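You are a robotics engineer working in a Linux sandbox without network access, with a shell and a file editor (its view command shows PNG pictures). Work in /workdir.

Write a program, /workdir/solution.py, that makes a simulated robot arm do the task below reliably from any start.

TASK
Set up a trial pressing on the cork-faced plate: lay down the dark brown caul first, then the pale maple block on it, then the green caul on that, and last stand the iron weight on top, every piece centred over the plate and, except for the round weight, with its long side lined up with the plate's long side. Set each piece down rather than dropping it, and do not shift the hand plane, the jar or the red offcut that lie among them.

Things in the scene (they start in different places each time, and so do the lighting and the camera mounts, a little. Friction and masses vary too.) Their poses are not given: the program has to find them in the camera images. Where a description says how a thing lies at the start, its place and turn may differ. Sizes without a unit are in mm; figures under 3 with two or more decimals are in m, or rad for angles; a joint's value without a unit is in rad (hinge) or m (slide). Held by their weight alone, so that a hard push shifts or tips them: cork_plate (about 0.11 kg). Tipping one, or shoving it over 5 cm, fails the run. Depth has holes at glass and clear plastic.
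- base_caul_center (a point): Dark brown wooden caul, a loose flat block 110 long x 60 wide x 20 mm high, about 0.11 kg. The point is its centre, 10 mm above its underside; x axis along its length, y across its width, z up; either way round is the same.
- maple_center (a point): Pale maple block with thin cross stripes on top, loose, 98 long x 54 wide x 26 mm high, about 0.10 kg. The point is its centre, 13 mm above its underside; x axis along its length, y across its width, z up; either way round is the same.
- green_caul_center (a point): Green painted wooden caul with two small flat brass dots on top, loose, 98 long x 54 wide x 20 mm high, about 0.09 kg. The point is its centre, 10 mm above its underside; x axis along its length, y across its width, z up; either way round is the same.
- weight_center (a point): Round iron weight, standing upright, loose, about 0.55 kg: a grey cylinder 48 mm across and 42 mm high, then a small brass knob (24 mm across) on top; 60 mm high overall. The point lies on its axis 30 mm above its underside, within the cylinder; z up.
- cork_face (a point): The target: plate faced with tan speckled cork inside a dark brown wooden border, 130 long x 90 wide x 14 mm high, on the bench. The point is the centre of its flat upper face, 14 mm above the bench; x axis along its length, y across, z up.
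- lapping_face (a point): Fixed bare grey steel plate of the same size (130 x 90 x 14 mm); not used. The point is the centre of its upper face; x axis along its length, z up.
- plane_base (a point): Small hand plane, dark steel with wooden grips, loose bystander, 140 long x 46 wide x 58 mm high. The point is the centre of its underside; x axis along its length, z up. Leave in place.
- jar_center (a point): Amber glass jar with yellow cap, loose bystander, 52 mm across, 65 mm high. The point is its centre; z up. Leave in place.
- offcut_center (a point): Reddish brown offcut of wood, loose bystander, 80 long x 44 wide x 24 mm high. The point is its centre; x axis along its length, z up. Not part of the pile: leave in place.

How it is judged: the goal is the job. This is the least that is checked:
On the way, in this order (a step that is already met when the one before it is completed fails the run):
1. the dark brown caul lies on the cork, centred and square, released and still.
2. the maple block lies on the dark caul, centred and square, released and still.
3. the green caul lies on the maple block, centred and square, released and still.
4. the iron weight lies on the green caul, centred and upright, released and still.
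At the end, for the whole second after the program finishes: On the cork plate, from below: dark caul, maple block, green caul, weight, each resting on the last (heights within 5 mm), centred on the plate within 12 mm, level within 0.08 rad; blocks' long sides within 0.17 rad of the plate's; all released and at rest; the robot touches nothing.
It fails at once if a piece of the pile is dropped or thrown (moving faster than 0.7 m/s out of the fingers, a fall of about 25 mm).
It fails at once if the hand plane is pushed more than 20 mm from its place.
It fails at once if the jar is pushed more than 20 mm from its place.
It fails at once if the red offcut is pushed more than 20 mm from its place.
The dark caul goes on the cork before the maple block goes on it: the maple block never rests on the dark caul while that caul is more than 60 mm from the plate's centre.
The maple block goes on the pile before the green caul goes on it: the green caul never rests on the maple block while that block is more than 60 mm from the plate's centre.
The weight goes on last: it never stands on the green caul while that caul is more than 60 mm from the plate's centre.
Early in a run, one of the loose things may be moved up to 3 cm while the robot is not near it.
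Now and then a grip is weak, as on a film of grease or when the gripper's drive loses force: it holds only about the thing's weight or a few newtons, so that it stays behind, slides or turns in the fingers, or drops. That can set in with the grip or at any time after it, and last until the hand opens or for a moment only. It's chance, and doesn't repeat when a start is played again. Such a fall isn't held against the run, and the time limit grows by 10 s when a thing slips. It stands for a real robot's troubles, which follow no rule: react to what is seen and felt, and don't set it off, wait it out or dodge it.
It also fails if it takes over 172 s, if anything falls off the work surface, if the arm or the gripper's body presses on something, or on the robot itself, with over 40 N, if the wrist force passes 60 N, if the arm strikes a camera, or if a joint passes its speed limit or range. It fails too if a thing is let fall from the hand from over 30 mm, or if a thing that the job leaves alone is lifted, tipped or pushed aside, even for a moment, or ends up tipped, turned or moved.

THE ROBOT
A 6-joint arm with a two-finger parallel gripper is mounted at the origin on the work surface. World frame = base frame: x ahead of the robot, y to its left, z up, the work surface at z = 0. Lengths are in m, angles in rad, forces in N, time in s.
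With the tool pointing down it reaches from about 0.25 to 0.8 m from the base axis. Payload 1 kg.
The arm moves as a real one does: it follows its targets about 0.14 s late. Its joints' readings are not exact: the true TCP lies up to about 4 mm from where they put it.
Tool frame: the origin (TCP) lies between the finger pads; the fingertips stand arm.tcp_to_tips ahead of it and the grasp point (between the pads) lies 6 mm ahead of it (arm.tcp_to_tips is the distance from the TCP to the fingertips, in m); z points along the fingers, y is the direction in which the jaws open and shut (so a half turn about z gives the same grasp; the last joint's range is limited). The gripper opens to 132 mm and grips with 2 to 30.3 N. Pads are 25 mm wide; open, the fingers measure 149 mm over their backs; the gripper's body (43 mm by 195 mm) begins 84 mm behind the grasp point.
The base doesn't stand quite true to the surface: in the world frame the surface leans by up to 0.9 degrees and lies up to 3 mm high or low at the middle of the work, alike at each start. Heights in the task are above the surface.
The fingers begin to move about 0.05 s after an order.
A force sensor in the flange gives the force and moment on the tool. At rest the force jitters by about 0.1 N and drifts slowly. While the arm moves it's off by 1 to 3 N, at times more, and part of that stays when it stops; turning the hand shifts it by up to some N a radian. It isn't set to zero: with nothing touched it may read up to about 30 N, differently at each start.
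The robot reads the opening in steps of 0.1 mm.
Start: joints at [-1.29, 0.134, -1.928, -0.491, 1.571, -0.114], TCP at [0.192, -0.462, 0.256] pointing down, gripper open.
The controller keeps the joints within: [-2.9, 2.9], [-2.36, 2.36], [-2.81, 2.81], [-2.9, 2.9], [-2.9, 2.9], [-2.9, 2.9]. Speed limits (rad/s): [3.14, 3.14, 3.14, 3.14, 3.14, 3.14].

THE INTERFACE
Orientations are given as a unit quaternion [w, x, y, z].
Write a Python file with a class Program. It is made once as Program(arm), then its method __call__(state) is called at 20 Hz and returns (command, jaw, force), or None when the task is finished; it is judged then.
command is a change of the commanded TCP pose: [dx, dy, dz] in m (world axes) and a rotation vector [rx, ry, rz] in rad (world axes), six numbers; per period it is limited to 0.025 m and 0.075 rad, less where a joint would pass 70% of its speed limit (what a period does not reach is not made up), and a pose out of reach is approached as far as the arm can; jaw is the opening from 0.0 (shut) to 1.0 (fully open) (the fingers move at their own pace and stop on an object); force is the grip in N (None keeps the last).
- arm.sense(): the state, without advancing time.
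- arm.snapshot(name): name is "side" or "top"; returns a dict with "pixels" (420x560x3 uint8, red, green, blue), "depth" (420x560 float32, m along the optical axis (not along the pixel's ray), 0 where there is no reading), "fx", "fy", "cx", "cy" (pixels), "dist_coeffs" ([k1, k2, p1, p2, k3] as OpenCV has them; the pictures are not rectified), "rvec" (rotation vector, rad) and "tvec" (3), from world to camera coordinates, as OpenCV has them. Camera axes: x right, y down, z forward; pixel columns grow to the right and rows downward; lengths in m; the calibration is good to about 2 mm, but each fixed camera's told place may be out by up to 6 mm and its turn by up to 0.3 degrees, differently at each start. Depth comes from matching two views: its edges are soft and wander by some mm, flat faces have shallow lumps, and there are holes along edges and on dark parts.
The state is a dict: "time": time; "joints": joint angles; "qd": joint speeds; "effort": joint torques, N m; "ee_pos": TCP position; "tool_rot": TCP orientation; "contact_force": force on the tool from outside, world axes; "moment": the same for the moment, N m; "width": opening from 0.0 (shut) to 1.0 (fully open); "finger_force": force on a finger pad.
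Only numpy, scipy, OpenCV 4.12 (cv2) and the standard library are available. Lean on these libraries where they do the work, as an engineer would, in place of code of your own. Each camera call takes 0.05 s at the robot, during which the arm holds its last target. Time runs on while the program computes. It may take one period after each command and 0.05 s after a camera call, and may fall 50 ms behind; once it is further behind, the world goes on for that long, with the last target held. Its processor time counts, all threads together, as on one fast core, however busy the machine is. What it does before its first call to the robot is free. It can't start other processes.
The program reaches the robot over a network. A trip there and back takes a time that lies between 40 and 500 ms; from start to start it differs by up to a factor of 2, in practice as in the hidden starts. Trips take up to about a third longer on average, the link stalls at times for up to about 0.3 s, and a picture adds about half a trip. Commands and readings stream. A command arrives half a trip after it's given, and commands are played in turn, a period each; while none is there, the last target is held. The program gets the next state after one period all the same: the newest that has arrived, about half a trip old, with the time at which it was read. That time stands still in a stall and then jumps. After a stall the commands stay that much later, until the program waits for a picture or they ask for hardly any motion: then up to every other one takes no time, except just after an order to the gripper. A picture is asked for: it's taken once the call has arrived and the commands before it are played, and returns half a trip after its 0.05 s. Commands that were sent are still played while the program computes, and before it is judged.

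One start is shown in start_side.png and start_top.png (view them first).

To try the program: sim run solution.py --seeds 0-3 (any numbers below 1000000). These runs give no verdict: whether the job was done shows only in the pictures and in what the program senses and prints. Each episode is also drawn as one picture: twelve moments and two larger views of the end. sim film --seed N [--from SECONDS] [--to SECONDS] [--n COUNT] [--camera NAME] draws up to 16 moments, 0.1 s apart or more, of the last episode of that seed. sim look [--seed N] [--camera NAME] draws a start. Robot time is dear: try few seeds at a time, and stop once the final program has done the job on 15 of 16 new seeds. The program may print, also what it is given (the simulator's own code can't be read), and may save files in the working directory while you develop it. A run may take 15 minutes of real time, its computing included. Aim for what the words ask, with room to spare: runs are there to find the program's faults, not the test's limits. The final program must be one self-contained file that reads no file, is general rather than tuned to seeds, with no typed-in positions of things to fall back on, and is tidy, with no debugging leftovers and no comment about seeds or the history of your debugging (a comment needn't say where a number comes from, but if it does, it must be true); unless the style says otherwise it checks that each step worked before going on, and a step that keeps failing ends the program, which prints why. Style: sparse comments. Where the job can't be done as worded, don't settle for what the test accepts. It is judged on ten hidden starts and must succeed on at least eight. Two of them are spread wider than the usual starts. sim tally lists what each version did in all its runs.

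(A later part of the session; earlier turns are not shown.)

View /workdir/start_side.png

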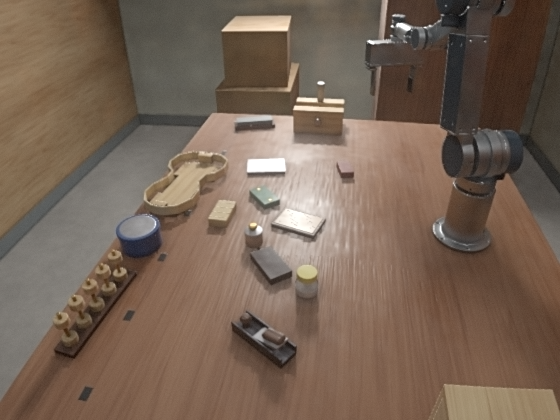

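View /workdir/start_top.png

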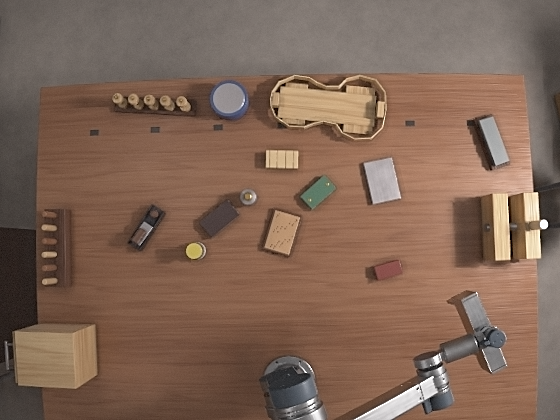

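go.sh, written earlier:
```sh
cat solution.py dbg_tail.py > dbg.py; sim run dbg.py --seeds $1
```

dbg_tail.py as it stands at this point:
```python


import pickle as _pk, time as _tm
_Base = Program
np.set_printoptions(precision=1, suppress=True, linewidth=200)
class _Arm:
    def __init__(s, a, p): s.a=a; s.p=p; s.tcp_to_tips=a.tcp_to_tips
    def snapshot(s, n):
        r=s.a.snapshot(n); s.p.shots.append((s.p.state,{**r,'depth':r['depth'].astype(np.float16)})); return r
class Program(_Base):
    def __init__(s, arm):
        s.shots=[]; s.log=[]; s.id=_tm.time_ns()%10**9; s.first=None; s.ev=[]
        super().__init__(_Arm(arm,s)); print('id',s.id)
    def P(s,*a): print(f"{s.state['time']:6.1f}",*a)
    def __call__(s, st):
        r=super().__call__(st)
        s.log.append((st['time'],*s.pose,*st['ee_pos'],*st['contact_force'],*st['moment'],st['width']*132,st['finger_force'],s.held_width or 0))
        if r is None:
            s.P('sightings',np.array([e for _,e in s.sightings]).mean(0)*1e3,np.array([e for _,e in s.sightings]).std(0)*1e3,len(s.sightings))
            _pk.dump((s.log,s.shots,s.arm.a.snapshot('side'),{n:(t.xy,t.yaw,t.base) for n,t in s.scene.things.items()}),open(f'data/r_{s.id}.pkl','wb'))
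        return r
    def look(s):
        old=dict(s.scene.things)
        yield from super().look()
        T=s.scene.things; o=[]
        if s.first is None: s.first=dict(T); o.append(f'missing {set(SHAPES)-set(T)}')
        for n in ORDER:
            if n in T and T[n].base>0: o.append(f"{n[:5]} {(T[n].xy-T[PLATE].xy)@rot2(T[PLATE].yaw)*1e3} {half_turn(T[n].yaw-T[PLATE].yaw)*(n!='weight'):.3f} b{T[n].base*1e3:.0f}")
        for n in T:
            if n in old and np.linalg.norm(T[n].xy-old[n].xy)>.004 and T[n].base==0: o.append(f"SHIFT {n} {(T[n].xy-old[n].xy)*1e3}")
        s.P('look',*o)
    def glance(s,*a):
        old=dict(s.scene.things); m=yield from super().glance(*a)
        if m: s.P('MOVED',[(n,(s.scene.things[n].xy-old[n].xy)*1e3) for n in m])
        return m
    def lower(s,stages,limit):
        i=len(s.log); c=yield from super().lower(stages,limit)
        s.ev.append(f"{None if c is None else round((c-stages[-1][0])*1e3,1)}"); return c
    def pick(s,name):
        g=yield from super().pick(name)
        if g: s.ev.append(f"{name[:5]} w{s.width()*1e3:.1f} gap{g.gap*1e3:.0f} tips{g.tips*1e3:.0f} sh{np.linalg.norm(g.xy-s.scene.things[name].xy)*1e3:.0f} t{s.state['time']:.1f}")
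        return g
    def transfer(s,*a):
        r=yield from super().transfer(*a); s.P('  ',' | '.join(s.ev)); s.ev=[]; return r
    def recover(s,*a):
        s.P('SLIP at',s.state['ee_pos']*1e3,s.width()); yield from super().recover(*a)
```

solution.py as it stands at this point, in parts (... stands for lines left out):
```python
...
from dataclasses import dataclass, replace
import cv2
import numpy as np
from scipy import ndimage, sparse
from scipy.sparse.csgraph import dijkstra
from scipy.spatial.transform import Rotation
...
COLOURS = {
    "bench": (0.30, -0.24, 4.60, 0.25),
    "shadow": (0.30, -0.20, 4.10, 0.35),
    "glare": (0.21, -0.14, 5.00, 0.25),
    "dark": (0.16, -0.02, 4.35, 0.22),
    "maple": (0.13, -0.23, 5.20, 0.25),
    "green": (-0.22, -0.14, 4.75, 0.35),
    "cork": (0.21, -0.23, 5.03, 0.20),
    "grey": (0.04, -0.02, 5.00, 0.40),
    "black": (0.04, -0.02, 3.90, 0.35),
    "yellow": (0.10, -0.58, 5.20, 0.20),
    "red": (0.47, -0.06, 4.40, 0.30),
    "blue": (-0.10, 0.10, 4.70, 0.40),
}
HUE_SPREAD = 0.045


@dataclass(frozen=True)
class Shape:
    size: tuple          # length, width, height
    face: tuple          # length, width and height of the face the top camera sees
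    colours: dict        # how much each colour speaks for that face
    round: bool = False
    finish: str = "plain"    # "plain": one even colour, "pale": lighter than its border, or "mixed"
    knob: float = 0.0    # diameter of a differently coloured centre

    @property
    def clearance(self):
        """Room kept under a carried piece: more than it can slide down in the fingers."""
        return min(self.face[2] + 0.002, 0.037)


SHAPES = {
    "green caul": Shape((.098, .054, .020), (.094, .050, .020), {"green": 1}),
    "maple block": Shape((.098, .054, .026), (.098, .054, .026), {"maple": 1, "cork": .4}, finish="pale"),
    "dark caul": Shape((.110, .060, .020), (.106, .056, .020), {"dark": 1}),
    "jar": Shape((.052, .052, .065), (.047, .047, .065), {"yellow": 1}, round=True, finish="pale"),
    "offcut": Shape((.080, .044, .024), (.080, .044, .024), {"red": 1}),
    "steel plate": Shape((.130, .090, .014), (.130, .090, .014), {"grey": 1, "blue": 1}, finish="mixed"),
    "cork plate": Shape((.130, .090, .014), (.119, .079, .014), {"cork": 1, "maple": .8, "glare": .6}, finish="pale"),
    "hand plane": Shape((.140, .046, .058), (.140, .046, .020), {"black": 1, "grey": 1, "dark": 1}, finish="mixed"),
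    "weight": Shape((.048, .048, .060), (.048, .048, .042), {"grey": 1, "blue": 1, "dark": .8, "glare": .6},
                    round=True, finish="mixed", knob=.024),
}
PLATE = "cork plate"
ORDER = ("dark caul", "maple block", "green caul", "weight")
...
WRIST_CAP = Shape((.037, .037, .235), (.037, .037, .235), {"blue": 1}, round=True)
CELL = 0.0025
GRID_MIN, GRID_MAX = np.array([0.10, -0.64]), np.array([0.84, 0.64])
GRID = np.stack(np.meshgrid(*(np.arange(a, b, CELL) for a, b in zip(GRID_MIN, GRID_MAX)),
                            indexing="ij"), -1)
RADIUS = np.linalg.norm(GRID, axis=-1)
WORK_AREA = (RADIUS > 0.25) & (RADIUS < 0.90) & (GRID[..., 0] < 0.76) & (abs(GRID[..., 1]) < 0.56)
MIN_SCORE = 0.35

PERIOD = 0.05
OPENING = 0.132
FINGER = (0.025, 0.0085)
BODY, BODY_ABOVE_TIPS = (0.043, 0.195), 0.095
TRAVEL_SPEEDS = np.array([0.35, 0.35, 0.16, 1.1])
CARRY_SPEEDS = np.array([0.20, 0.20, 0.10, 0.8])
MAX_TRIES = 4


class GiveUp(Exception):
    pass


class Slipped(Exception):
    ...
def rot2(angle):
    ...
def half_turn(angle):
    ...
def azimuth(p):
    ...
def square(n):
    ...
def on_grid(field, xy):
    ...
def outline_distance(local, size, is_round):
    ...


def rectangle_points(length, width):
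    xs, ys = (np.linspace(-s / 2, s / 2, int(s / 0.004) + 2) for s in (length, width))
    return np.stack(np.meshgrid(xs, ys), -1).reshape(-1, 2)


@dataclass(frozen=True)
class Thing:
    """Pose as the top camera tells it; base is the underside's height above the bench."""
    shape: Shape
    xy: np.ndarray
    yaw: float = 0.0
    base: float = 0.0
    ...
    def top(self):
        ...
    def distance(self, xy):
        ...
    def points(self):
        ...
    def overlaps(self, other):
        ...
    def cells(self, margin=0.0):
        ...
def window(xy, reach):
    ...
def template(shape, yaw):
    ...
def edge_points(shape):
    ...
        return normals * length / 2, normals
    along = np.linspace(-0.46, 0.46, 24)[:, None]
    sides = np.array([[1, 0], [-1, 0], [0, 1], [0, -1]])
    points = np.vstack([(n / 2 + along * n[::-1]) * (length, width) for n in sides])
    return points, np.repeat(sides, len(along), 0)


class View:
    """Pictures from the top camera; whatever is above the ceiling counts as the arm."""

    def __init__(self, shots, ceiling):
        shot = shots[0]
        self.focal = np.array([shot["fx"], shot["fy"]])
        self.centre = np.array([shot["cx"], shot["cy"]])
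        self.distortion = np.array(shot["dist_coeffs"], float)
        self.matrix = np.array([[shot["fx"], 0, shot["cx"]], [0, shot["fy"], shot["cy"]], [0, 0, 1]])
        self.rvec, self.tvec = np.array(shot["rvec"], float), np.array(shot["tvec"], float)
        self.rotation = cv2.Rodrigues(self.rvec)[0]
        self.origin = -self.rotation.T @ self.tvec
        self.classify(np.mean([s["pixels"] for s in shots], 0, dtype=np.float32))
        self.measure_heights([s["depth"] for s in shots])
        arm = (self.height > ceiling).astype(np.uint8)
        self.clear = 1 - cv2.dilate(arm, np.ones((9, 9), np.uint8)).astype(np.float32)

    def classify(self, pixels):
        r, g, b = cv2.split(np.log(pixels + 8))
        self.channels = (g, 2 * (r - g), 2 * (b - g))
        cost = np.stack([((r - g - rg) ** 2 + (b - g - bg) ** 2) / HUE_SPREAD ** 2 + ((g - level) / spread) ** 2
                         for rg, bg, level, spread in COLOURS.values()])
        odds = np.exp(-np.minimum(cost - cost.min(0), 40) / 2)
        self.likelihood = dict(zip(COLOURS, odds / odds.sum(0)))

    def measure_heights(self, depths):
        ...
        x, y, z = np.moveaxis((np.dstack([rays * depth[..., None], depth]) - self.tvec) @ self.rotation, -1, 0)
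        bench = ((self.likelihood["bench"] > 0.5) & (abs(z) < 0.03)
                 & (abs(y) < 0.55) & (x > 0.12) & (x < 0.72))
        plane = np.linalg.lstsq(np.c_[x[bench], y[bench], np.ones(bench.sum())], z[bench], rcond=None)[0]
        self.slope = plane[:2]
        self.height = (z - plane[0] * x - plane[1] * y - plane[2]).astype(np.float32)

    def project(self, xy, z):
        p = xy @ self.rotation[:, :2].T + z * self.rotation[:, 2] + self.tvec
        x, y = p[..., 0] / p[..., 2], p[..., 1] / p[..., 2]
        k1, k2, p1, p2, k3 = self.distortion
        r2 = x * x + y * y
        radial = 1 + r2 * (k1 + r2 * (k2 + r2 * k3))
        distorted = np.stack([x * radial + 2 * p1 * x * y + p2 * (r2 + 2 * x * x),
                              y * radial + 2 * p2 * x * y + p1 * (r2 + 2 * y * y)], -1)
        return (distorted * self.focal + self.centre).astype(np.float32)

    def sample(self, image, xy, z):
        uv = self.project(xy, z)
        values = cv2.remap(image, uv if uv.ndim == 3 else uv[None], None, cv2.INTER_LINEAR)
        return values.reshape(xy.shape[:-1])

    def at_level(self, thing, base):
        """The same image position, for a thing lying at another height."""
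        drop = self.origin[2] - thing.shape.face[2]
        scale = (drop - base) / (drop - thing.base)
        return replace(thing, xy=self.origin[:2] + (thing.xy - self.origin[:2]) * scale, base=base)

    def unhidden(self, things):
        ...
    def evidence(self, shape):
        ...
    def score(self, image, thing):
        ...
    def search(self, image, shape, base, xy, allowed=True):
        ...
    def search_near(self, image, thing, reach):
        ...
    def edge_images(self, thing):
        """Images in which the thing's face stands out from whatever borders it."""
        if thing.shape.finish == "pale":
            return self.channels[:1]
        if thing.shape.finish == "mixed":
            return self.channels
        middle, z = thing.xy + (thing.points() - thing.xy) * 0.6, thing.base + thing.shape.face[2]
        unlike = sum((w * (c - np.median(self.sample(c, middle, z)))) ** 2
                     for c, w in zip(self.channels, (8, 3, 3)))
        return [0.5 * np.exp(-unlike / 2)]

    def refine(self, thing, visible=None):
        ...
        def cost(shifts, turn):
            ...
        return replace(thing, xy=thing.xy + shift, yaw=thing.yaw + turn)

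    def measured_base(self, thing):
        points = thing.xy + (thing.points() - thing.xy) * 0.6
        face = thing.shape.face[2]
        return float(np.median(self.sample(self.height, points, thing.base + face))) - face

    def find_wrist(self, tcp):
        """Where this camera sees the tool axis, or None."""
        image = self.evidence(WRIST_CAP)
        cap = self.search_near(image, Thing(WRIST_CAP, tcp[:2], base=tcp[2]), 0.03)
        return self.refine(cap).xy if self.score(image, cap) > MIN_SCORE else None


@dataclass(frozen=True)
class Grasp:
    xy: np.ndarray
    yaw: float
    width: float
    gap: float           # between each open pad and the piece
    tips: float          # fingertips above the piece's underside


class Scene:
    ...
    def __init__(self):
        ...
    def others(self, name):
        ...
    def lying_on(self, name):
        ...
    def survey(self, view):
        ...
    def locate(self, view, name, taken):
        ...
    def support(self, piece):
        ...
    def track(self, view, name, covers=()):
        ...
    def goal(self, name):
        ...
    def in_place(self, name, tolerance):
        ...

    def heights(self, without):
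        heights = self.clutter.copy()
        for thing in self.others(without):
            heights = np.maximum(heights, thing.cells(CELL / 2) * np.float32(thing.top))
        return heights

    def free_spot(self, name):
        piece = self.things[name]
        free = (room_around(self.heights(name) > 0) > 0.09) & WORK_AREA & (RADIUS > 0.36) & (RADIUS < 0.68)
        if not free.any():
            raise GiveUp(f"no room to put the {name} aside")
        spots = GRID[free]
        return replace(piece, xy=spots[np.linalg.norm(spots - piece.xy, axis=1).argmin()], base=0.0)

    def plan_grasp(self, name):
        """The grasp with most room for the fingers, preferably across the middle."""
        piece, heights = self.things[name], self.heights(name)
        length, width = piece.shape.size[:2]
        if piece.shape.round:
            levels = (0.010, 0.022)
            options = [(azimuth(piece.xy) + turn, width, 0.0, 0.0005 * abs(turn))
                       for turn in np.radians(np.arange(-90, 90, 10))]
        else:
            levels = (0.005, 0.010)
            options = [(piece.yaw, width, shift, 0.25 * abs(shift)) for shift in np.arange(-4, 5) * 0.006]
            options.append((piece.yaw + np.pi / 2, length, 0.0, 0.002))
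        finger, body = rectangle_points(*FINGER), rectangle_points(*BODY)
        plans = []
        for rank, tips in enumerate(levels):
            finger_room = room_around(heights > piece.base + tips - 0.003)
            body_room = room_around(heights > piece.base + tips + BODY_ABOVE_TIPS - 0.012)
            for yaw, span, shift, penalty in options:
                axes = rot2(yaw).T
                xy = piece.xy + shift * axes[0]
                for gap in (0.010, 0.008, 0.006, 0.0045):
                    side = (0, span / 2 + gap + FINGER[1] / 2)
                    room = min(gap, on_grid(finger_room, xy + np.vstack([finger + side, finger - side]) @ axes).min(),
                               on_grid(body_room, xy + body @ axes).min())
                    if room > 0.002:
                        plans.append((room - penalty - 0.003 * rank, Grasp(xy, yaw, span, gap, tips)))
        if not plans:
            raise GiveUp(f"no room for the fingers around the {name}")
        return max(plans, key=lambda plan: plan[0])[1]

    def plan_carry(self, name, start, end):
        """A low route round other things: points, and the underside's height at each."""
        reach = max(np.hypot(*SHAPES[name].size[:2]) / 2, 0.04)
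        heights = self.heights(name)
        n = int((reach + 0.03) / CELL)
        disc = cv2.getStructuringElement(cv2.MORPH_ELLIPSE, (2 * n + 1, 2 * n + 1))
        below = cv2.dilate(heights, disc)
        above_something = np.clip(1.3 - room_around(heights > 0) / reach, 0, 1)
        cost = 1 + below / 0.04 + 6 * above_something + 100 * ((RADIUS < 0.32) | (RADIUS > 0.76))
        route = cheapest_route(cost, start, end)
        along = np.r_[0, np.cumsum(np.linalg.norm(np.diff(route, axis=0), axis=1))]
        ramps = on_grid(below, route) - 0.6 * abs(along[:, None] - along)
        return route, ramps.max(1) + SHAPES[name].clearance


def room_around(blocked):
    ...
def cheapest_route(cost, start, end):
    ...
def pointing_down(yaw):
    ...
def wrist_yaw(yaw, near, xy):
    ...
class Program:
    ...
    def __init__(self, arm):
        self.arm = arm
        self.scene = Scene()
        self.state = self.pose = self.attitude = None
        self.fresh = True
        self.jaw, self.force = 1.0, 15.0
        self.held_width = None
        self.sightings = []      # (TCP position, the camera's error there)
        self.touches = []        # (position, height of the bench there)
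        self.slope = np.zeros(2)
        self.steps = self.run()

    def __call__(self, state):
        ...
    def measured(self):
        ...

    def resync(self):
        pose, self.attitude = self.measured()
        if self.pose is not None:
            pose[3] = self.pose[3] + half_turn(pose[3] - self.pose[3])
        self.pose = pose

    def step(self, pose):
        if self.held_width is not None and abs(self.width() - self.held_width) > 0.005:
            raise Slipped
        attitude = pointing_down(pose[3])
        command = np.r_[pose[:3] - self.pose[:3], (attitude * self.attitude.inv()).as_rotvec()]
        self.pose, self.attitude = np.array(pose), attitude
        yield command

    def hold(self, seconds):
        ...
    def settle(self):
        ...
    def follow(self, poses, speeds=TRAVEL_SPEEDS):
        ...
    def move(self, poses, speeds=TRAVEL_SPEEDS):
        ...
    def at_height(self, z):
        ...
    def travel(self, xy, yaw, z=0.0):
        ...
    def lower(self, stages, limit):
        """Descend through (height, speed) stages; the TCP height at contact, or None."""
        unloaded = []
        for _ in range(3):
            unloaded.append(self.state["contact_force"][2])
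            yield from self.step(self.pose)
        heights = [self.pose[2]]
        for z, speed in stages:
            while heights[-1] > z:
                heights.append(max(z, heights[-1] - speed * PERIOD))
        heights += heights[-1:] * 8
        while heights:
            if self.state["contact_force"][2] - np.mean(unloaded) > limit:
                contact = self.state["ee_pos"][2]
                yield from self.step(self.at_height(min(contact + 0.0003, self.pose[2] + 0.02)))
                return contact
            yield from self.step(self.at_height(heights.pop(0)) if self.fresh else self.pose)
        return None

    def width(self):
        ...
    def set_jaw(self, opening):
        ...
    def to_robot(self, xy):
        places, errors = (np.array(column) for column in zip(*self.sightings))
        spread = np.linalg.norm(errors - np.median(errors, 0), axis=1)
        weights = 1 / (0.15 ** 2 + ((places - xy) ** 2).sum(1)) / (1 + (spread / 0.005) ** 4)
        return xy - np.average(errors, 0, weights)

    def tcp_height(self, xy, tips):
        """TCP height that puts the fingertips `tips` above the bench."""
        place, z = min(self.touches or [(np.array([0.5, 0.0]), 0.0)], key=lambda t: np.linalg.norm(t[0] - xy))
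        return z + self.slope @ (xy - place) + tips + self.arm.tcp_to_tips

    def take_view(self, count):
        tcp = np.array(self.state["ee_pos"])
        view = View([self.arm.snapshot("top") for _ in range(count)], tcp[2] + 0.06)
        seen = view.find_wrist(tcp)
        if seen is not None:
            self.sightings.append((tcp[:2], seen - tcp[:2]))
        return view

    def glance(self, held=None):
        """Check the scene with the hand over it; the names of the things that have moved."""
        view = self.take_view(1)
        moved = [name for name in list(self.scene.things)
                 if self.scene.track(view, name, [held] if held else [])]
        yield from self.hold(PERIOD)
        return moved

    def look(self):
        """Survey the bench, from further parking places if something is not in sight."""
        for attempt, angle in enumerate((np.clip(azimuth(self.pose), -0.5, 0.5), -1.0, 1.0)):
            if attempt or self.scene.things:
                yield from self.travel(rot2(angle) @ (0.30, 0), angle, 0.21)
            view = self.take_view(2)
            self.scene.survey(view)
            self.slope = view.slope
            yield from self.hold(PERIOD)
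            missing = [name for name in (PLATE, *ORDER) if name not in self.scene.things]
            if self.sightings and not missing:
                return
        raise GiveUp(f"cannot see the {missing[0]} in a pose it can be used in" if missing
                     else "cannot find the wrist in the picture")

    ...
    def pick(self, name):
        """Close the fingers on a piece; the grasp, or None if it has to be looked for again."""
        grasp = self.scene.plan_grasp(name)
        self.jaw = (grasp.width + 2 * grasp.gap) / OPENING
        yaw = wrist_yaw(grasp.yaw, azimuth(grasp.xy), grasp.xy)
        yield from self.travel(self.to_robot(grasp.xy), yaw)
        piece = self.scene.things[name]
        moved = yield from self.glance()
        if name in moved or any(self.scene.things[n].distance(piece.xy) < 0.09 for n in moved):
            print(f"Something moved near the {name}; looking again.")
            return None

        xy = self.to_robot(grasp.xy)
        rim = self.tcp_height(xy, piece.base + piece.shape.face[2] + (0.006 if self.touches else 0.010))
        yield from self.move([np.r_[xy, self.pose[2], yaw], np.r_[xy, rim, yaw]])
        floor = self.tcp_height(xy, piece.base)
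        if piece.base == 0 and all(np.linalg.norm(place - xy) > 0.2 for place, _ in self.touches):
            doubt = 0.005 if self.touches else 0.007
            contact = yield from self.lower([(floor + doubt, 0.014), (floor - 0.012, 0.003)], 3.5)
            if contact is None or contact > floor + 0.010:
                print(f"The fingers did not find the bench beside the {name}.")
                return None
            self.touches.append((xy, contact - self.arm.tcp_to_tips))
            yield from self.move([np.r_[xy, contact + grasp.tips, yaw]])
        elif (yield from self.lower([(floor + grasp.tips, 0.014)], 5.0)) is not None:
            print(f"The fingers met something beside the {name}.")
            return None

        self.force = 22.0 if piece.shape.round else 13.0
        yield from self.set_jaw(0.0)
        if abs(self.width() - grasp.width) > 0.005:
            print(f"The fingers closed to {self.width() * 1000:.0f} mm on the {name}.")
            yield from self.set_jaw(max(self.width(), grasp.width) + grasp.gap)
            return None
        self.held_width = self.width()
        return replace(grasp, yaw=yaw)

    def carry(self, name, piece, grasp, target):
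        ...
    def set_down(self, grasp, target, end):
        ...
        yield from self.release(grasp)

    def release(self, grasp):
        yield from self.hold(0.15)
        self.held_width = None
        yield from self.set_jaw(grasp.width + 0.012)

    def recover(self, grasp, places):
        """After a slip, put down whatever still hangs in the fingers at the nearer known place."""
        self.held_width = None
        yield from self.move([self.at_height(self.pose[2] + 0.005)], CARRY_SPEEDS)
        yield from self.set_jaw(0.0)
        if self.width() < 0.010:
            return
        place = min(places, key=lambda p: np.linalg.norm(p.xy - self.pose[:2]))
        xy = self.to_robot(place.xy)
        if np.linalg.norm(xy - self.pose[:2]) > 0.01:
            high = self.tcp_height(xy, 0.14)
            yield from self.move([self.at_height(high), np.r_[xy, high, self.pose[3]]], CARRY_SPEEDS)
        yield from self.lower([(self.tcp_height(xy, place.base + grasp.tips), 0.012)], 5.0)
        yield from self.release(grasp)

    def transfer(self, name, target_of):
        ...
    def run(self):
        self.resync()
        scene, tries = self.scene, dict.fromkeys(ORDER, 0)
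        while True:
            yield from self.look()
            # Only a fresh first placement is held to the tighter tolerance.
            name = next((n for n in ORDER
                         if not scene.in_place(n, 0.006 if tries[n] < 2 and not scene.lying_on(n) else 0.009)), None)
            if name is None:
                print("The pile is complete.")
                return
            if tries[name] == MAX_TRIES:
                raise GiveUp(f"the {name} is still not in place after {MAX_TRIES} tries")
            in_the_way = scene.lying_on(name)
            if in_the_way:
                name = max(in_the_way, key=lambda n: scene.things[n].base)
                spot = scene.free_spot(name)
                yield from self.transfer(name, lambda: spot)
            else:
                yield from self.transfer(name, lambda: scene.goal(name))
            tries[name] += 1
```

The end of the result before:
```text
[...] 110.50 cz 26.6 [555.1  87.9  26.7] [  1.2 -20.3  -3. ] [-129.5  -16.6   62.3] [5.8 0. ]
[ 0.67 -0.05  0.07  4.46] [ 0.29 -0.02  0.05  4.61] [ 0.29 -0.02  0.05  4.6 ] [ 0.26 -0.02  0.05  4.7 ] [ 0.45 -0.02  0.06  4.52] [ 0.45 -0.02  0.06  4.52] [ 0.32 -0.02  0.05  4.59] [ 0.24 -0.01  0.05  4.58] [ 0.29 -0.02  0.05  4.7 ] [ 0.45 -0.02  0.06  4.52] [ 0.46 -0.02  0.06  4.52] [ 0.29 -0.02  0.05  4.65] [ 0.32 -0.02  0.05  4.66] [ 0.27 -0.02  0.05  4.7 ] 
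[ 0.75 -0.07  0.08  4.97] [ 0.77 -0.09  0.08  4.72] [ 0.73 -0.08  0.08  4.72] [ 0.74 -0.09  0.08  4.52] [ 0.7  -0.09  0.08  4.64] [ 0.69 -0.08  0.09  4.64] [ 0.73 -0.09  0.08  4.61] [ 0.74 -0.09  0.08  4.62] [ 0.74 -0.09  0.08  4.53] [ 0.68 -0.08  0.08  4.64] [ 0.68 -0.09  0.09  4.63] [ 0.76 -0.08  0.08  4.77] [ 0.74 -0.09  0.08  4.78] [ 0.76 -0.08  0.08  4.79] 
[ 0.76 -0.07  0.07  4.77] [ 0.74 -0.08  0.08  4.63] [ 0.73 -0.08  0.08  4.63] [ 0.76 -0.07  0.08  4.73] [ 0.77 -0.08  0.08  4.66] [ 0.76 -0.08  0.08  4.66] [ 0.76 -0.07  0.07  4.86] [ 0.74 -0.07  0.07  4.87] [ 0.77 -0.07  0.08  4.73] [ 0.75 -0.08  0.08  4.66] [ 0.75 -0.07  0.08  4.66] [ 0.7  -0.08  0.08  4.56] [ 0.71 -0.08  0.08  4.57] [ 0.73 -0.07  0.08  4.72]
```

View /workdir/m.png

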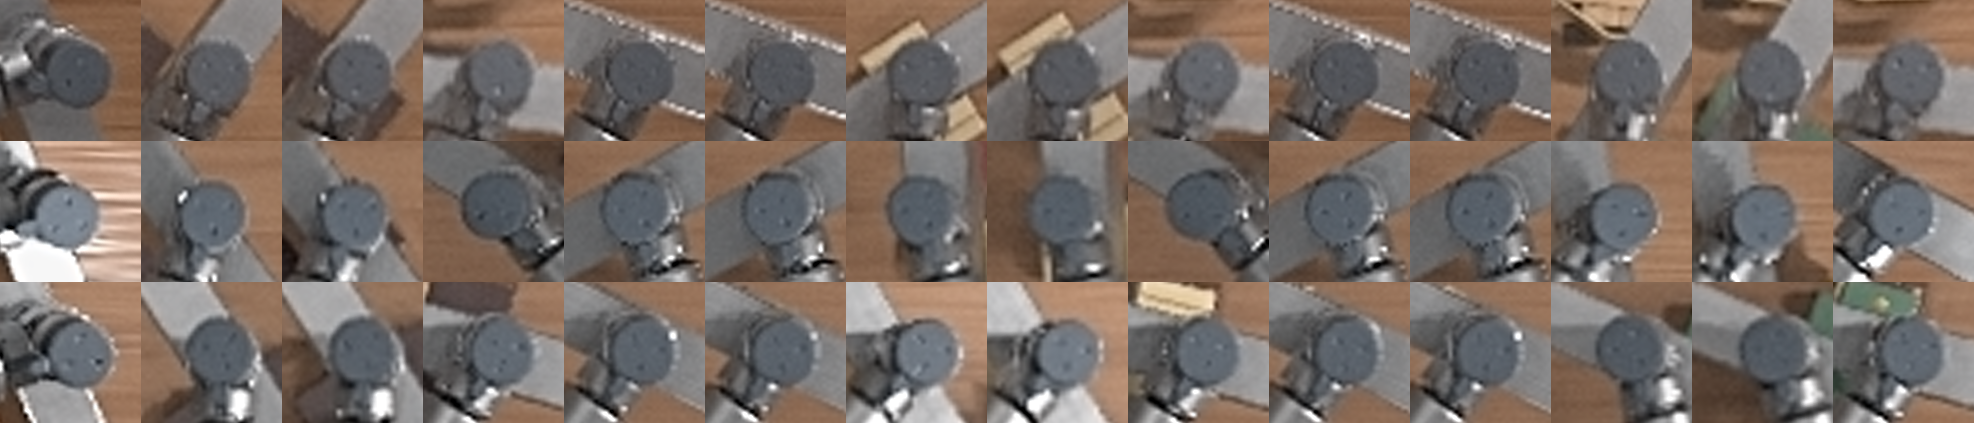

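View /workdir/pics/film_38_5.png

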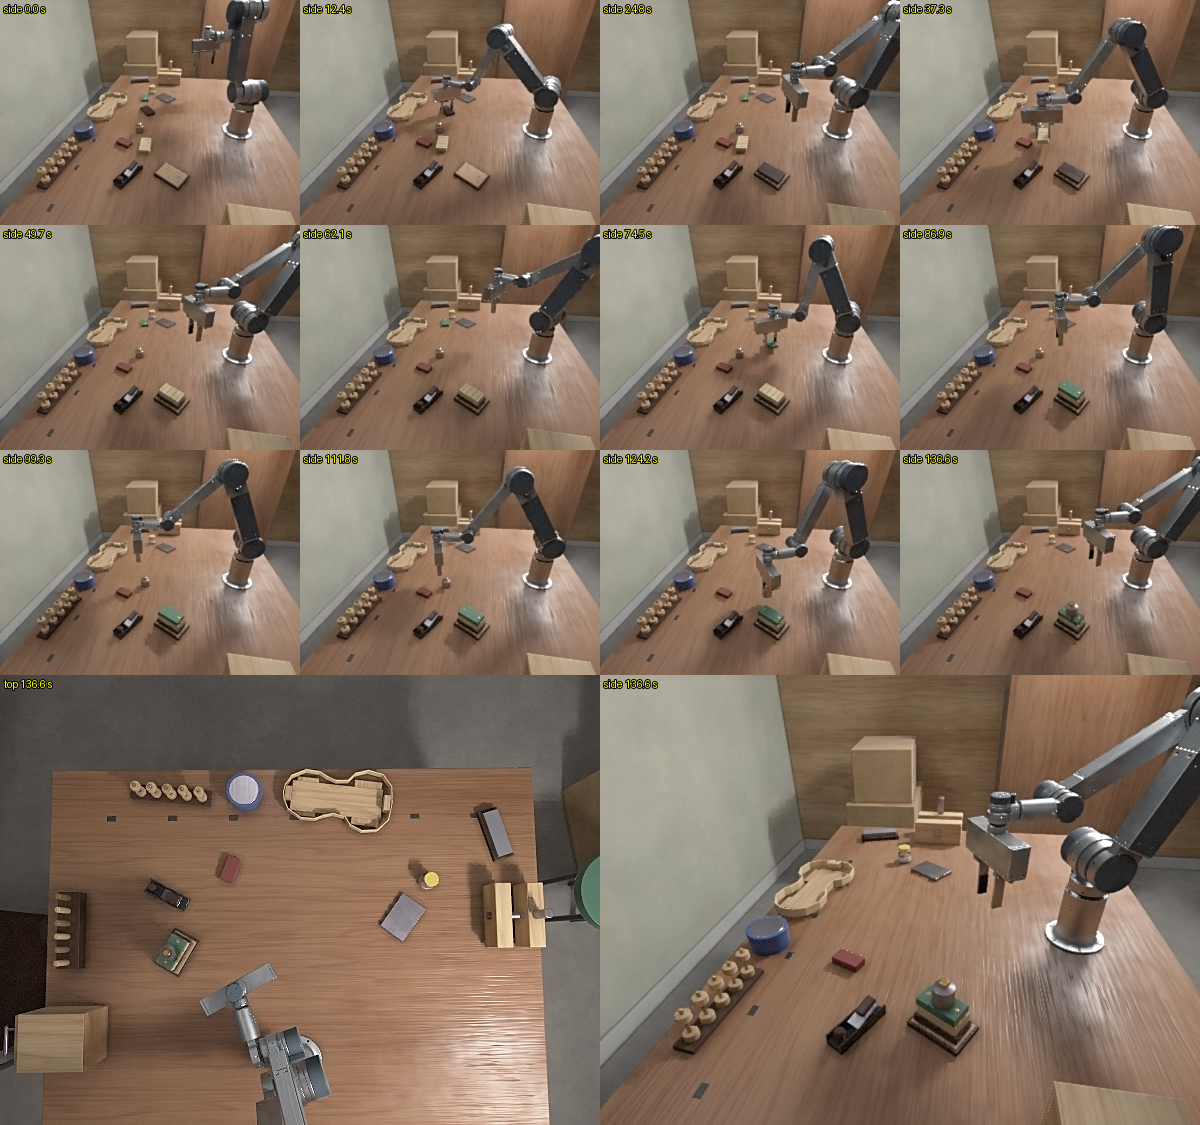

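```bash
cd /workdir; python3 - <<'E'
s=open('solution.py').read()
def rep(a,b,n=1):
    global s
    assert s.count(a)>=1,a
    s=s.replace(a,b)
def block(a,b,new):
    global s
    i=s.index(a);j=s.index(b,i) if b else len(s);s=s[:i]+new+s[j:]
rep("(.094, .050, .020)","(.092, .050, .020)");rep("(.106, .056, .020)","(.107, .058, .020)")
block("    def find_wrist","@dataclass(frozen=True)\nclass Grasp",'''    def find_wrist(self, tcp):
        """Where this camera sees the tool axis, or None. The cap is the bluest thing up there."""
        cap = Thing(WRIST_CAP, tcp[:2], base=tcp[2])
        blueness = np.where(self.height > cap.top - 0.06, self.channels[2] - self.channels[1], -1)
        peak = np.percentile(self.sample(blueness, cap.xy + square(14) * CELL, cap.top), 92)
        image = np.clip(1 + 10 * (blueness - peak), -1, 1).astype(np.float32)
        cap = self.search_near(image, cap, 0.03)
        return self.refine(cap).xy if self.score(image, cap) > MIN_SCORE else None


''')
rep('''        middle, z = thing.xy + (thing.points() - thing.xy) * 0.6, thing.base + thing.shape.face[2]
''','''        middle, z = thing.xy + (thing.points() - thing.xy) * 0.8, thing.base + thing.shape.face[2]
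        showing = self.sample(self.evidence(thing.shape), middle, z) > 0
        if showing.sum() > 10:
            middle = middle[showing]
''')
rep("weights = 1 / (0.15 ** 2 + ((places - xy) ** 2).sum(1)) /","weights = 1 / (0.12 ** 2 + ((places - xy) ** 2).sum(1)) ** 2 /")
rep("(1 + (spread / 0.005) ** 4)","(1 + (spread / 0.007) ** 8)")
rep('''        self.held_width = None
        self.sightings''','''        self.held_width = None   # set while a piece is in the fingers
        self.least_force = 0.0
        self.firm_at = 0.0
        self.sightings''')
rep('''        if self.held_width is not None and abs(self.width() - self.held_width) > 0.005:
            raise Slipped
''','''        self.watch_grip()
''')
rep('''    def step(self, pose):
''','''    def watch_grip(self):
        if self.held_width is None or self.state["finger_force"] >= self.least_force:
            self.firm_at = self.state["time"]
        if self.held_width is not None:
            if abs(self.width() - self.held_width) > 0.005 or self.state["time"] > self.firm_at + 0.6:
                raise Slipped

    def step(self, pose):
''')
rep("min(contact + 0.0003, self.pose[2] + 0.02)","min(contact + 0.001, self.pose[2] + 0.02)")
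block("    def free_spot","    def plan_grasp",'''    def free_spot(self, name, piece):
        """The piece on bare bench, as near as there is room for it and the fingers."""
        room = room_around(self.heights(name) > 0)
        free = (room > piece.shape.reach + 0.015) & WORK_AREA & (RADIUS > 0.35) & (RADIUS < 0.71)
        if not free.any():
            raise GiveUp(f"no room to put the {name} aside")
        spots = GRID[free]
        return replace(piece, xy=spots[np.linalg.norm(spots - piece.xy, axis=1).argmin()], base=0.0)

''')
rep("reach = max(np.hypot(*SHAPES[name].size[:2]) / 2, 0.04)","reach = SHAPES[name].reach")
rep('''    @property
    def clearance''','''    @property
    def reach(self):
        """Radius that the piece and the fingers on it sweep."""
        return max(np.hypot(*self.size[:2]) / 2, 0.04)

    @property
    def clearance''')
rep('''        self.force = 22.0 if piece.shape.round else 13.0
        yield from self.set_jaw(0.0)
''','@@')
block("@@","    def carry",'''        if not (yield from self.close_on(name, grasp)):
            return None
        return replace(grasp, yaw=yaw)

    def close_on(self, name, grasp):
        self.force = 25.0 if name == "weight" else 14.0
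        for _ in range(3):
            yield from self.set_jaw(0.0)
            width, force = self.width(), self.state["finger_force"]
            fits = abs(width - grasp.width) < 0.005
            if fits and force > self.force / 2:
                self.held_width, self.least_force = width, self.force / 3
                return True
            print(f"Poor grip on the {name}: {width * 1000:.0f} mm, {force:.0f} N.")
            yield from self.set_jaw(max(width, grasp.width) + 2 * grasp.gap)
            if not fits:
                break
        return False

''')
block("    def carry",None,'''    def carry(self, name, grasp, start, end, yaw, extra=0.0):
        """Take the held piece to just above `end`."""
        route, heights = self.scene.plan_carry(name, start, end)
        route = [self.to_robot(xy) for xy in route]
        heights = [self.tcp_height(xy, h + grasp.tips + extra) for xy, h in zip(route, heights)]
        heights[0] = max(heights[0], self.pose[2])
        turns = np.linspace(self.pose[3], yaw, len(route))
        yield from self.move([self.at_height(heights[0]), np.c_[route, heights, turns]], CARRY_SPEEDS)

    def set_down(self, grasp, target, end):
        """Lower the held piece until it bears on its support, and let go."""
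        xy, yaw = self.to_robot(end), self.pose[3]
        rest = self.tcp_height(xy, target.base + grasp.tips)
        if self.pose[2] > rest + target.shape.clearance + 0.005 or np.linalg.norm(xy - self.pose[:2]) > 0.001:
            yield from self.move([np.r_[xy, self.pose[2], yaw], np.r_[xy, rest + target.shape.clearance, yaw]],
                                 CARRY_SPEEDS)
        felt = self.felt_near(xy)
        # Pressing this hard also levels a piece that has turned in the fingers.
        contact = yield from self.lower([(rest + (0.004 if felt else 0.007), 0.014), (rest - 0.009, 0.004)], 7.0)
        if contact is not None and not felt and abs(contact - rest) < 0.006:
            self.touches.append((xy, self.tcp_height(xy, 0) - self.arm.tcp_to_tips + contact - rest))
        yield from self.release(grasp)

    def release(self, grasp):
        self.held_width = None
        yield from self.hold(0.2)
        yield from self.set_jaw(grasp.width + 0.012)

    def recover(self, name, grasp, places):
        """After a slip, put down whatever still hangs in the fingers, as near as can be."""
        while True:
            self.held_width, self.least_force = None, 0.0
            height = np.clip(self.state["ee_pos"][2] + 0.001, self.pose[2], self.pose[2] + 0.02)
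            yield from self.step(self.at_height(height))
            yield from self.settle()
            if self.width() < 0.010:
                return
            self.held_width = self.width()
            here = 2 * self.pose[:2] - self.to_robot(self.pose[:2])
            place = next((p for p in places if np.linalg.norm(p.xy - here) < 0.02), None)
            try:
                if place is None:
                    place = self.scene.free_spot(name, replace(places[0], xy=here))
                    if np.linalg.norm(place.xy - here) > 0.005:
                        yaw = wrist_yaw(self.pose[3], self.pose[3], place.xy)
                        yield from self.carry(name, grasp, here, place.xy, yaw, extra=0.02)
                rest = self.tcp_height(self.pose[:2], place.base + grasp.tips)
                if self.pose[2] > rest + 0.065:
                    yield from self.move([self.at_height(rest + 0.06)], CARRY_SPEEDS)
                yield from self.lower([(rest - 0.003, 0.012)], 7.0)
                yield from self.release(grasp)
                return
            except Slipped:
                print(f"The {name} slipped again.")

    def transfer(self, name, aside=False):
        """One try at moving a piece onto the pile, or off it; True if it was set down there."""
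        grasp = yield from self.pick(name)
        if grasp is None:
            return False
        piece = self.scene.things.pop(name)
        places = [replace(piece, xy=grasp.xy)]
        try:
            yield from self.glance(piece)
            target = self.scene.free_spot(name, piece) if aside else self.scene.goal(name)
            turn = azimuth(target.xy) - azimuth(piece.xy) if piece.shape.round else target.yaw - piece.yaw
            yaw = wrist_yaw(grasp.yaw + turn, grasp.yaw, target.xy)
            end = target.xy + rot2(yaw - grasp.yaw) @ (grasp.xy - piece.xy)
            places.append(replace(target, xy=end))
            # Straight up first, so that a piece that stays behind is noticed on the spot.
            yield from self.move([self.at_height(self.pose[2] + piece.shape.clearance)], CARRY_SPEEDS)
            yield from self.carry(name, grasp, grasp.xy, end, yaw)
            yield from self.glance(replace(target, base=target.base + target.shape.clearance))
            yield from self.set_down(grasp, target, end)
        except Slipped:
            print(f"The {name} slipped.")
            yield from self.recover(name, grasp, places)
            return False
        self.scene.things[name] = target
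        return True

    def run(self):
        self.resync()
        scene = self.scene
        tries, placings, tolerance = (dict.fromkeys(ORDER, value) for value in (0, 0, AIM))
        while True:
            yield from self.look()
            for name in ORDER:
                if not scene.in_place(name, tolerance[name]):
                    break
                tolerance[name] = ACCEPTABLE
            else:
                print("The pile is complete.")
                return
            if tries[name] == MAX_TRIES:
                raise GiveUp(f"the {name} is still not in place after {MAX_TRIES} tries")
            tries[name] += 1
            in_the_way = scene.lying_on(name)
            if in_the_way:
                yield from self.transfer(max(in_the_way, key=lambda n: scene.things[n].base), aside=True)
            else:
                placings[name] += yield from self.transfer(name)
                if placings[name] > 1:
                    tolerance[name] = ACCEPTABLE
''')
rep("MAX_TRIES = 4\n","AIM, ACCEPTABLE = 0.0065, 0.009    # how far off centre a piece may be: at first, and at worst\nMAX_TRIES = 5\n")
rep("all(np.linalg.norm(place - xy) > 0.2 for place, _ in self.touches)","not self.felt_near(xy)")
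rep('''    def take_view(''','''    def felt_near(self, xy):
        return any(np.linalg.norm(place - xy) < 0.2 for place, _ in self.touches)

    def take_view(''')
rep('''        in_the_way = scene.lying_on(name)''','''        in_the_way = [n for n in scene.lying_on(name) if n in ORDER]''')
open('solution.py','w').write(s)
d=open('dbg_tail.py').read()
d=d.replace("def transfer(s,*a):\n        r=yield from super().transfer(*a)","def transfer(s,*a,**k):\n        r=yield from super().transfer(*a,**k)")
d=d.replace("    def recover(","    def set_jaw(s,o):\n        if o>0: s.ev.append(f\"F{s.state['contact_force'][2]-s.log[-25][10]:.0f}\")\n        yield from super().set_jaw(o)\n    def recover(")
open('dbg_tail.py','w').write(d)
E
cat > t9.py <<'E'
import pickle,glob
from solution import *
np.set_printoptions(precision=1,suppress=True,linewidth=200)
rng=np.random.default_rng(0)
def V(l,st): return View([{**s,'depth':s['depth'].astype(np.float32)} for s in l],st['ee_pos'][2]+.06)
for f in glob.glob('data/r_*'):
    log,shots,side,T=pickle.load(open(f,'rb'));O=[];P=[]
    for st,s in shots:
        p=st['ee_pos'];w=V([s],st).find_wrist(p)
        if w is not None: O.append((w-p[:2])*1e3);P.append([p[0]-.5,p[1],1])
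    O=np.array(O);P=np.array(P);c=np.linalg.lstsq(P,O,rcond=None)[0]
    print(f,len(O),len(shots),O.mean(0),(O-P@c).std(0),abs(O-P@c).max())
    sc=Scene();sc.survey(V([shots[0][1],shots[1][1]],shots[0][0]));v=V([shots[2][1]],shots[2][0]);t=sc.things['dark caul'];r=[]
    for d in (.007,.01,.015,.03):
        k=0
        for a in np.arange(8)*np.pi/4:
            sc.things['dark caul']=replace(t,xy=t.xy+rot2(a)@(d,0));k+=sc.track(v,'dark caul')
        r.append(k)
    print('   detect',r,v.sample(v.clear,t.points(),.02).mean().round(2))
E
python3 t9.py
```

```text
data/r_177205362.pkl 22 22 [-1.4 -5. ] [0.6 0.4] 1.3113668836690349
   detect [0, 0, 0, 0] 0.35
data/r_209728710.pkl 30 30 [-0.8 -1.4] [0.5 0.5] 1.6973445857292804
   detect [0, 0, 0, 0] 0.18
data/r_869949641.pkl 27 27 [ 6.3 -1.1] [0.4 0.6] 1.3179398618991647
   detect [0, 0, 0, 0] 0.37
data/r_170289112.pkl 26 26 [-4.8 -1.2] [0.4 0.5] 0.9751201445659023
   detect [0, 0, 0, 0] 0.22
data/r_871948601.pkl 22 22 [-3.9  7.5] [0.5 0.9] 2.2490112002514104
   detect [0, 0, 0, 0] 0.0
data/r_205169580.pkl 22 22 [ 0.2 -6.2] [0.5 0.6] 1.6220695096934996
   detect [0, 0, 0, 0] 0.11
```

```bash
cd /workdir; python3 - <<'E'
s=open('solution.py').read()
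def rep(a,b):
    global s
    assert s.count(a)==1,a
    s=s.replace(a,b)
def cut(a,b):
    global s
    i=s.index(a);j=s.index(b,i);t=s[i:j];s=s[:i]+s[j:];return t
proj=cut("    def project(","    def at_level")
cut("class View:","        shot = shots[0]")
rep("        shot = shots[0]\n",'''class Picture:
    """The mean of some snapshots from one camera, as brightness and two colour channels."""

    def __init__(self, shots):
        shot = shots[0]
''')
cut('        self.classify(np.mean','        self.measure_heights([')
rep("        self.measure_heights([",'''        r, g, b = cv2.split(np.log(np.mean([s["pixels"] for s in shots], 0, dtype=np.float32) + 8))
        self.channels = (g, 2 * (r - g), 2 * (b - g))

'''+proj+'''    def has_shifted(self, earlier, thing):
        """Whether the thing's look in an earlier picture fits better away from where it was."""
        play, half = 16, int(thing.shape.reach / CELL)
        xy = thing.xy + square(half + play) * CELL
        z = thing.base + thing.shape.face[2]
        then, now = (np.dstack([p.sample(c, xy, z) * w for c, w in zip(p.channels, (1, 2, 2))])
                     for p in (earlier, self))
        match = cv2.matchTemplate(now, then[play:-play, play:-play], cv2.TM_CCOEFF_NORMED)
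        unmoved = match[play - 1:play + 2, play - 1:play + 2].max()
        return match.max() > max(unmoved + 0.03, 0.5)


class View(Picture):
    """A picture from the top camera; whatever is above the ceiling counts as the arm."""

    def __init__(self, shots, ceiling):
        super().__init__(shots)
        self.classify()
        self.measure_heights([''')
cut("    def classify(","        odds =")
rep("        odds =",'''    def classify(self):
        light, red, blue = self.channels
        cost = np.stack([((red / 2 - rg) ** 2 + (blue / 2 - bg) ** 2) / HUE_SPREAD ** 2 + ((light - g) / spread) ** 2
                         for rg, bg, g, spread in COLOURS.values()])
        odds =''')
rep('''            view = self.take_view(2)
''','''            self.side = Picture([self.arm.snapshot("side")])
            view = self.take_view(2)
''')
rep('''        self.slope = np.zeros(2)
''','''        self.slope = np.zeros(2)
        self.side = None         # the side camera's picture at the last survey
        self.doubted = set()
''')
cut("        moved = yield from self.glance()\n",'            print(f"Something moved')
rep('            print(f"Something moved','''        if (yield from self.disturbed(name)):
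            print(f"Something moved''')
rep('''    def look(self):''','''    def disturbed(self, name):
        """Whether a piece or a neighbour has moved since the survey.

        The hand hides them from above, so the side camera gets a say, once for each thing.
        """
        things = self.scene.things
        side = Picture([self.arm.snapshot("side")])
        moved = yield from self.glance()
        near = {n for n in things if things[n].distance(things[name].points()).min() < 0.06}
        shifted = {n for n in near - self.doubted if side.has_shifted(self.side, things[n])}
        self.doubted |= shifted
        return bool(shifted or near.intersection(moved))

    def look(self):''')
open('solution.py','w').write(s)
d=open('dbg_tail.py').read()
d=d.replace("s.p.shots.append((s.p.state,","(s.p.shots if n=='top' else s.p.sides).append((s.p.state,").replace("s.shots=[];","s.shots=[]; s.sides=[];").replace("s.arm.a.snapshot('side'),","s.sides,")
open('dbg_tail.py','w').write(d)
E
mkdir -p old; mv data/r_* old; sh go.sh 7-10
```

```text
seed 7: ran (93.1 s, 4.32 s of it while the program computed)
  peaks (forces smoothed over 0.04 s; joint_speed as a share of its limit): {'wrist_N': 14.01, 'joint_speed': 0.36}
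  printed:
    id 953519547
       1.8 look missing set()
       5.0 MOVED [('weight', array([22.9,  8.5]))]
      25.2    10.8 | dark  w60.1 gap10 tips5 sh0 t12.7 | 8.5 | F11
      28.6 look dark  [3.9 0.5] 0.031 b14
      47.2    13.7 | maple w54.1 gap10 tips5 sh0 t37.8 | 9.2 | F9
      50.4 look dark  [3.9 0.5] 0.031 b14 maple [1.7 0.3] 0.005 b34
      65.6    None | green w54.1 gap10 tips5 sh0 t57.5 | 8.4 | F10
      68.8 look dark  [3.9 0.5] 0.031 b14 maple [1.7 0.3] 0.005 b34 green [0.5 1.2] 0.014 b60
      88.4    12.8 | weigh w47.2 gap10 tips10 sh0 t78.8 | 9.0 | F13
      91.7 look dark  [3.9 0.5] 0.031 b14 maple [1.7 0.3] 0.005 b34 green [0.5 1.2] 0.014 b60 weigh [ 3.1 -1.2] -0.000 b80
    The pile is complete.
      91.7 sightings [-1.2 -5.2] [0.7 1. ] 17
seed 8: ran (113.28 s, 4.78 s of it while the program computed)
  peaks (forces smoothed over 0.04 s; joint_speed as a share of its limit): {'wrist_N': 19.87, 'joint_speed': 0.4}
  printed:
    id 950642777
       2.0 look missing set()
    Something moved near the dark caul; looking again.
       6.5    
      10.0 look SHIFT dark caul [15.7  4.5]
      32.8    12.1 | dark  w60.0 gap10 tips5 sh0 t20.8 | 7.0 | F16
      36.4 look dark  [1.5 1.5] -0.014 b14
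      58.1    12.1 | maple w54.1 gap10 tips5 sh0 t46.8 | 9.1 | F12
      61.6 look dark  [1.5 1.5] -0.014 b14 maple [1.2 1.1] -0.016 b34
      79.6    13.4 | green w54.1 gap10 tips5 sh0 t70.8 | 8.9 | F11
      83.0 look dark  [1.5 1.5] -0.014 b14 maple [1.2 1.1] -0.016 b34 green [4.5 3. ] 0.000 b60
     108.7    11.6 | weigh w47.3 gap10 tips10 sh0 t95.1 | 9.1 | F13
     111.8 look dark  [1.5 1.5] -0.014 b14 maple [1.2 1.1] -0.016 b34 green [4.5 3. ] 0.000 b60 weigh [ 0.9 -0.4] -0.000 b80
    The pile is complete.
     111.8 sightings [ 0.9 -5.2] [1.6 1.3] 19
seed 9: ran (113.72 s, 4.64 s of it while the program computed)
  peaks (forces smoothed over 0.04 s; joint_speed as a share of its limit): {'wrist_N': 14.75, 'joint_speed': 0.39}
  printed:
    id 963477377
       1.9 look missing set()
       6.5 MOVED [('cork plate', array([-12.9,  19.6]))]
    Something moved near the dark caul; looking again.
       6.5    
       9.8 look
      29.7    11.1 | dark  w60.3 gap10 tips5 sh0 t20.2 | 8.5 | F9
      33.7 look dark  [2.6 2.4] 0.001 b14
      57.3    12.1 | maple w54.1 gap10 tips5 sh0 t45.0 | 8.4 | F10
      61.2 look dark  [2.6 2.4] 0.001 b14 maple [0. 1.] -0.010 b34
      80.8    None | green w54.0 gap10 tips5 sh0 t68.7 | 2.2 | F6
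      84.3 look dark  [2.6 2.4] 0.001 b14 maple [0. 1.] -0.010 b34 green [2. 3.] 0.000 b60
     108.6    11.8 | weigh w47.3 gap10 tips10 sh0 t96.0 | 8.2 | F12
     112.2 look dark  [2.6 2.4] 0.001 b14 maple [0. 1.] -0.010 b34 green [2. 3.] 0.000 b60 weigh [4.2 3.5] -0.000 b80
    The pile is complete.
     112.2 sightings [ 7.1 -0.5] [1.6 1.6] 19
seed 10: ran (111.88 s, 4.91 s of it while the program computed)
  peaks (forces smoothed over 0.04 s; joint_speed as a share of its limit): {'wrist_N': 18.09, 'joint_speed': 0.36}
  printed:
    id 950419057
       1.8 look missing set()
      12.8 MOVED [('weight', array([-13.8,   9.8]))]
      24.0    11.9 | dark  w60.0 gap8 tips5 sh0 t12.3 | 7.8 | F10
      27.5 look dark  [4.  8.1] -0.010 b14
      41.0    None | dark  w60.0 gap10 tips5 sh0 t34.3 | 7.9 | F9
      44.6 look dark  [2.4 8. ] 0.000 b14
      61.5    None | maple w54.1 gap10 tips5 sh0 t52.1 | 8.7 | F12
      64.9 look dark  [2.4 8. ] 0.000 b14 maple [3.1 2. ] -0.005 b34
      80.6    None | green w54.0 gap10 tips5 sh0 t71.6 | 10.2 | F11
      84.0 look dark  [2.4 8. ] 0.000 b14 maple [3.1 2. ] -0.005 b34 green [-0.7  3.5] -0.005 b60
     107.0    13.3 | weigh w47.2 gap10 tips10 sh0 t94.9 | 8.9 | F12
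     110.4 look dark  [2.4 8. ] 0.000 b14 maple [3.1 2. ] -0.005 b34 green [-0.7  3.5] -0.005 b60 weigh [5.7 1.6] -0.000 b80
    The pile is complete.
     110.4 sightings [-0.3 -2.9] [1.1 1.3] 21
seed 7 drawn, picture: /workdir/pics/film_42_7.png
seed 8 drawn, picture: /workdir/pics/film_42_8.png
seed 9 drawn, picture: /workdir/pics/film_42_9.png
seed 10 drawn, picture: /workdir/pics/film_42_10.png
4 run
```

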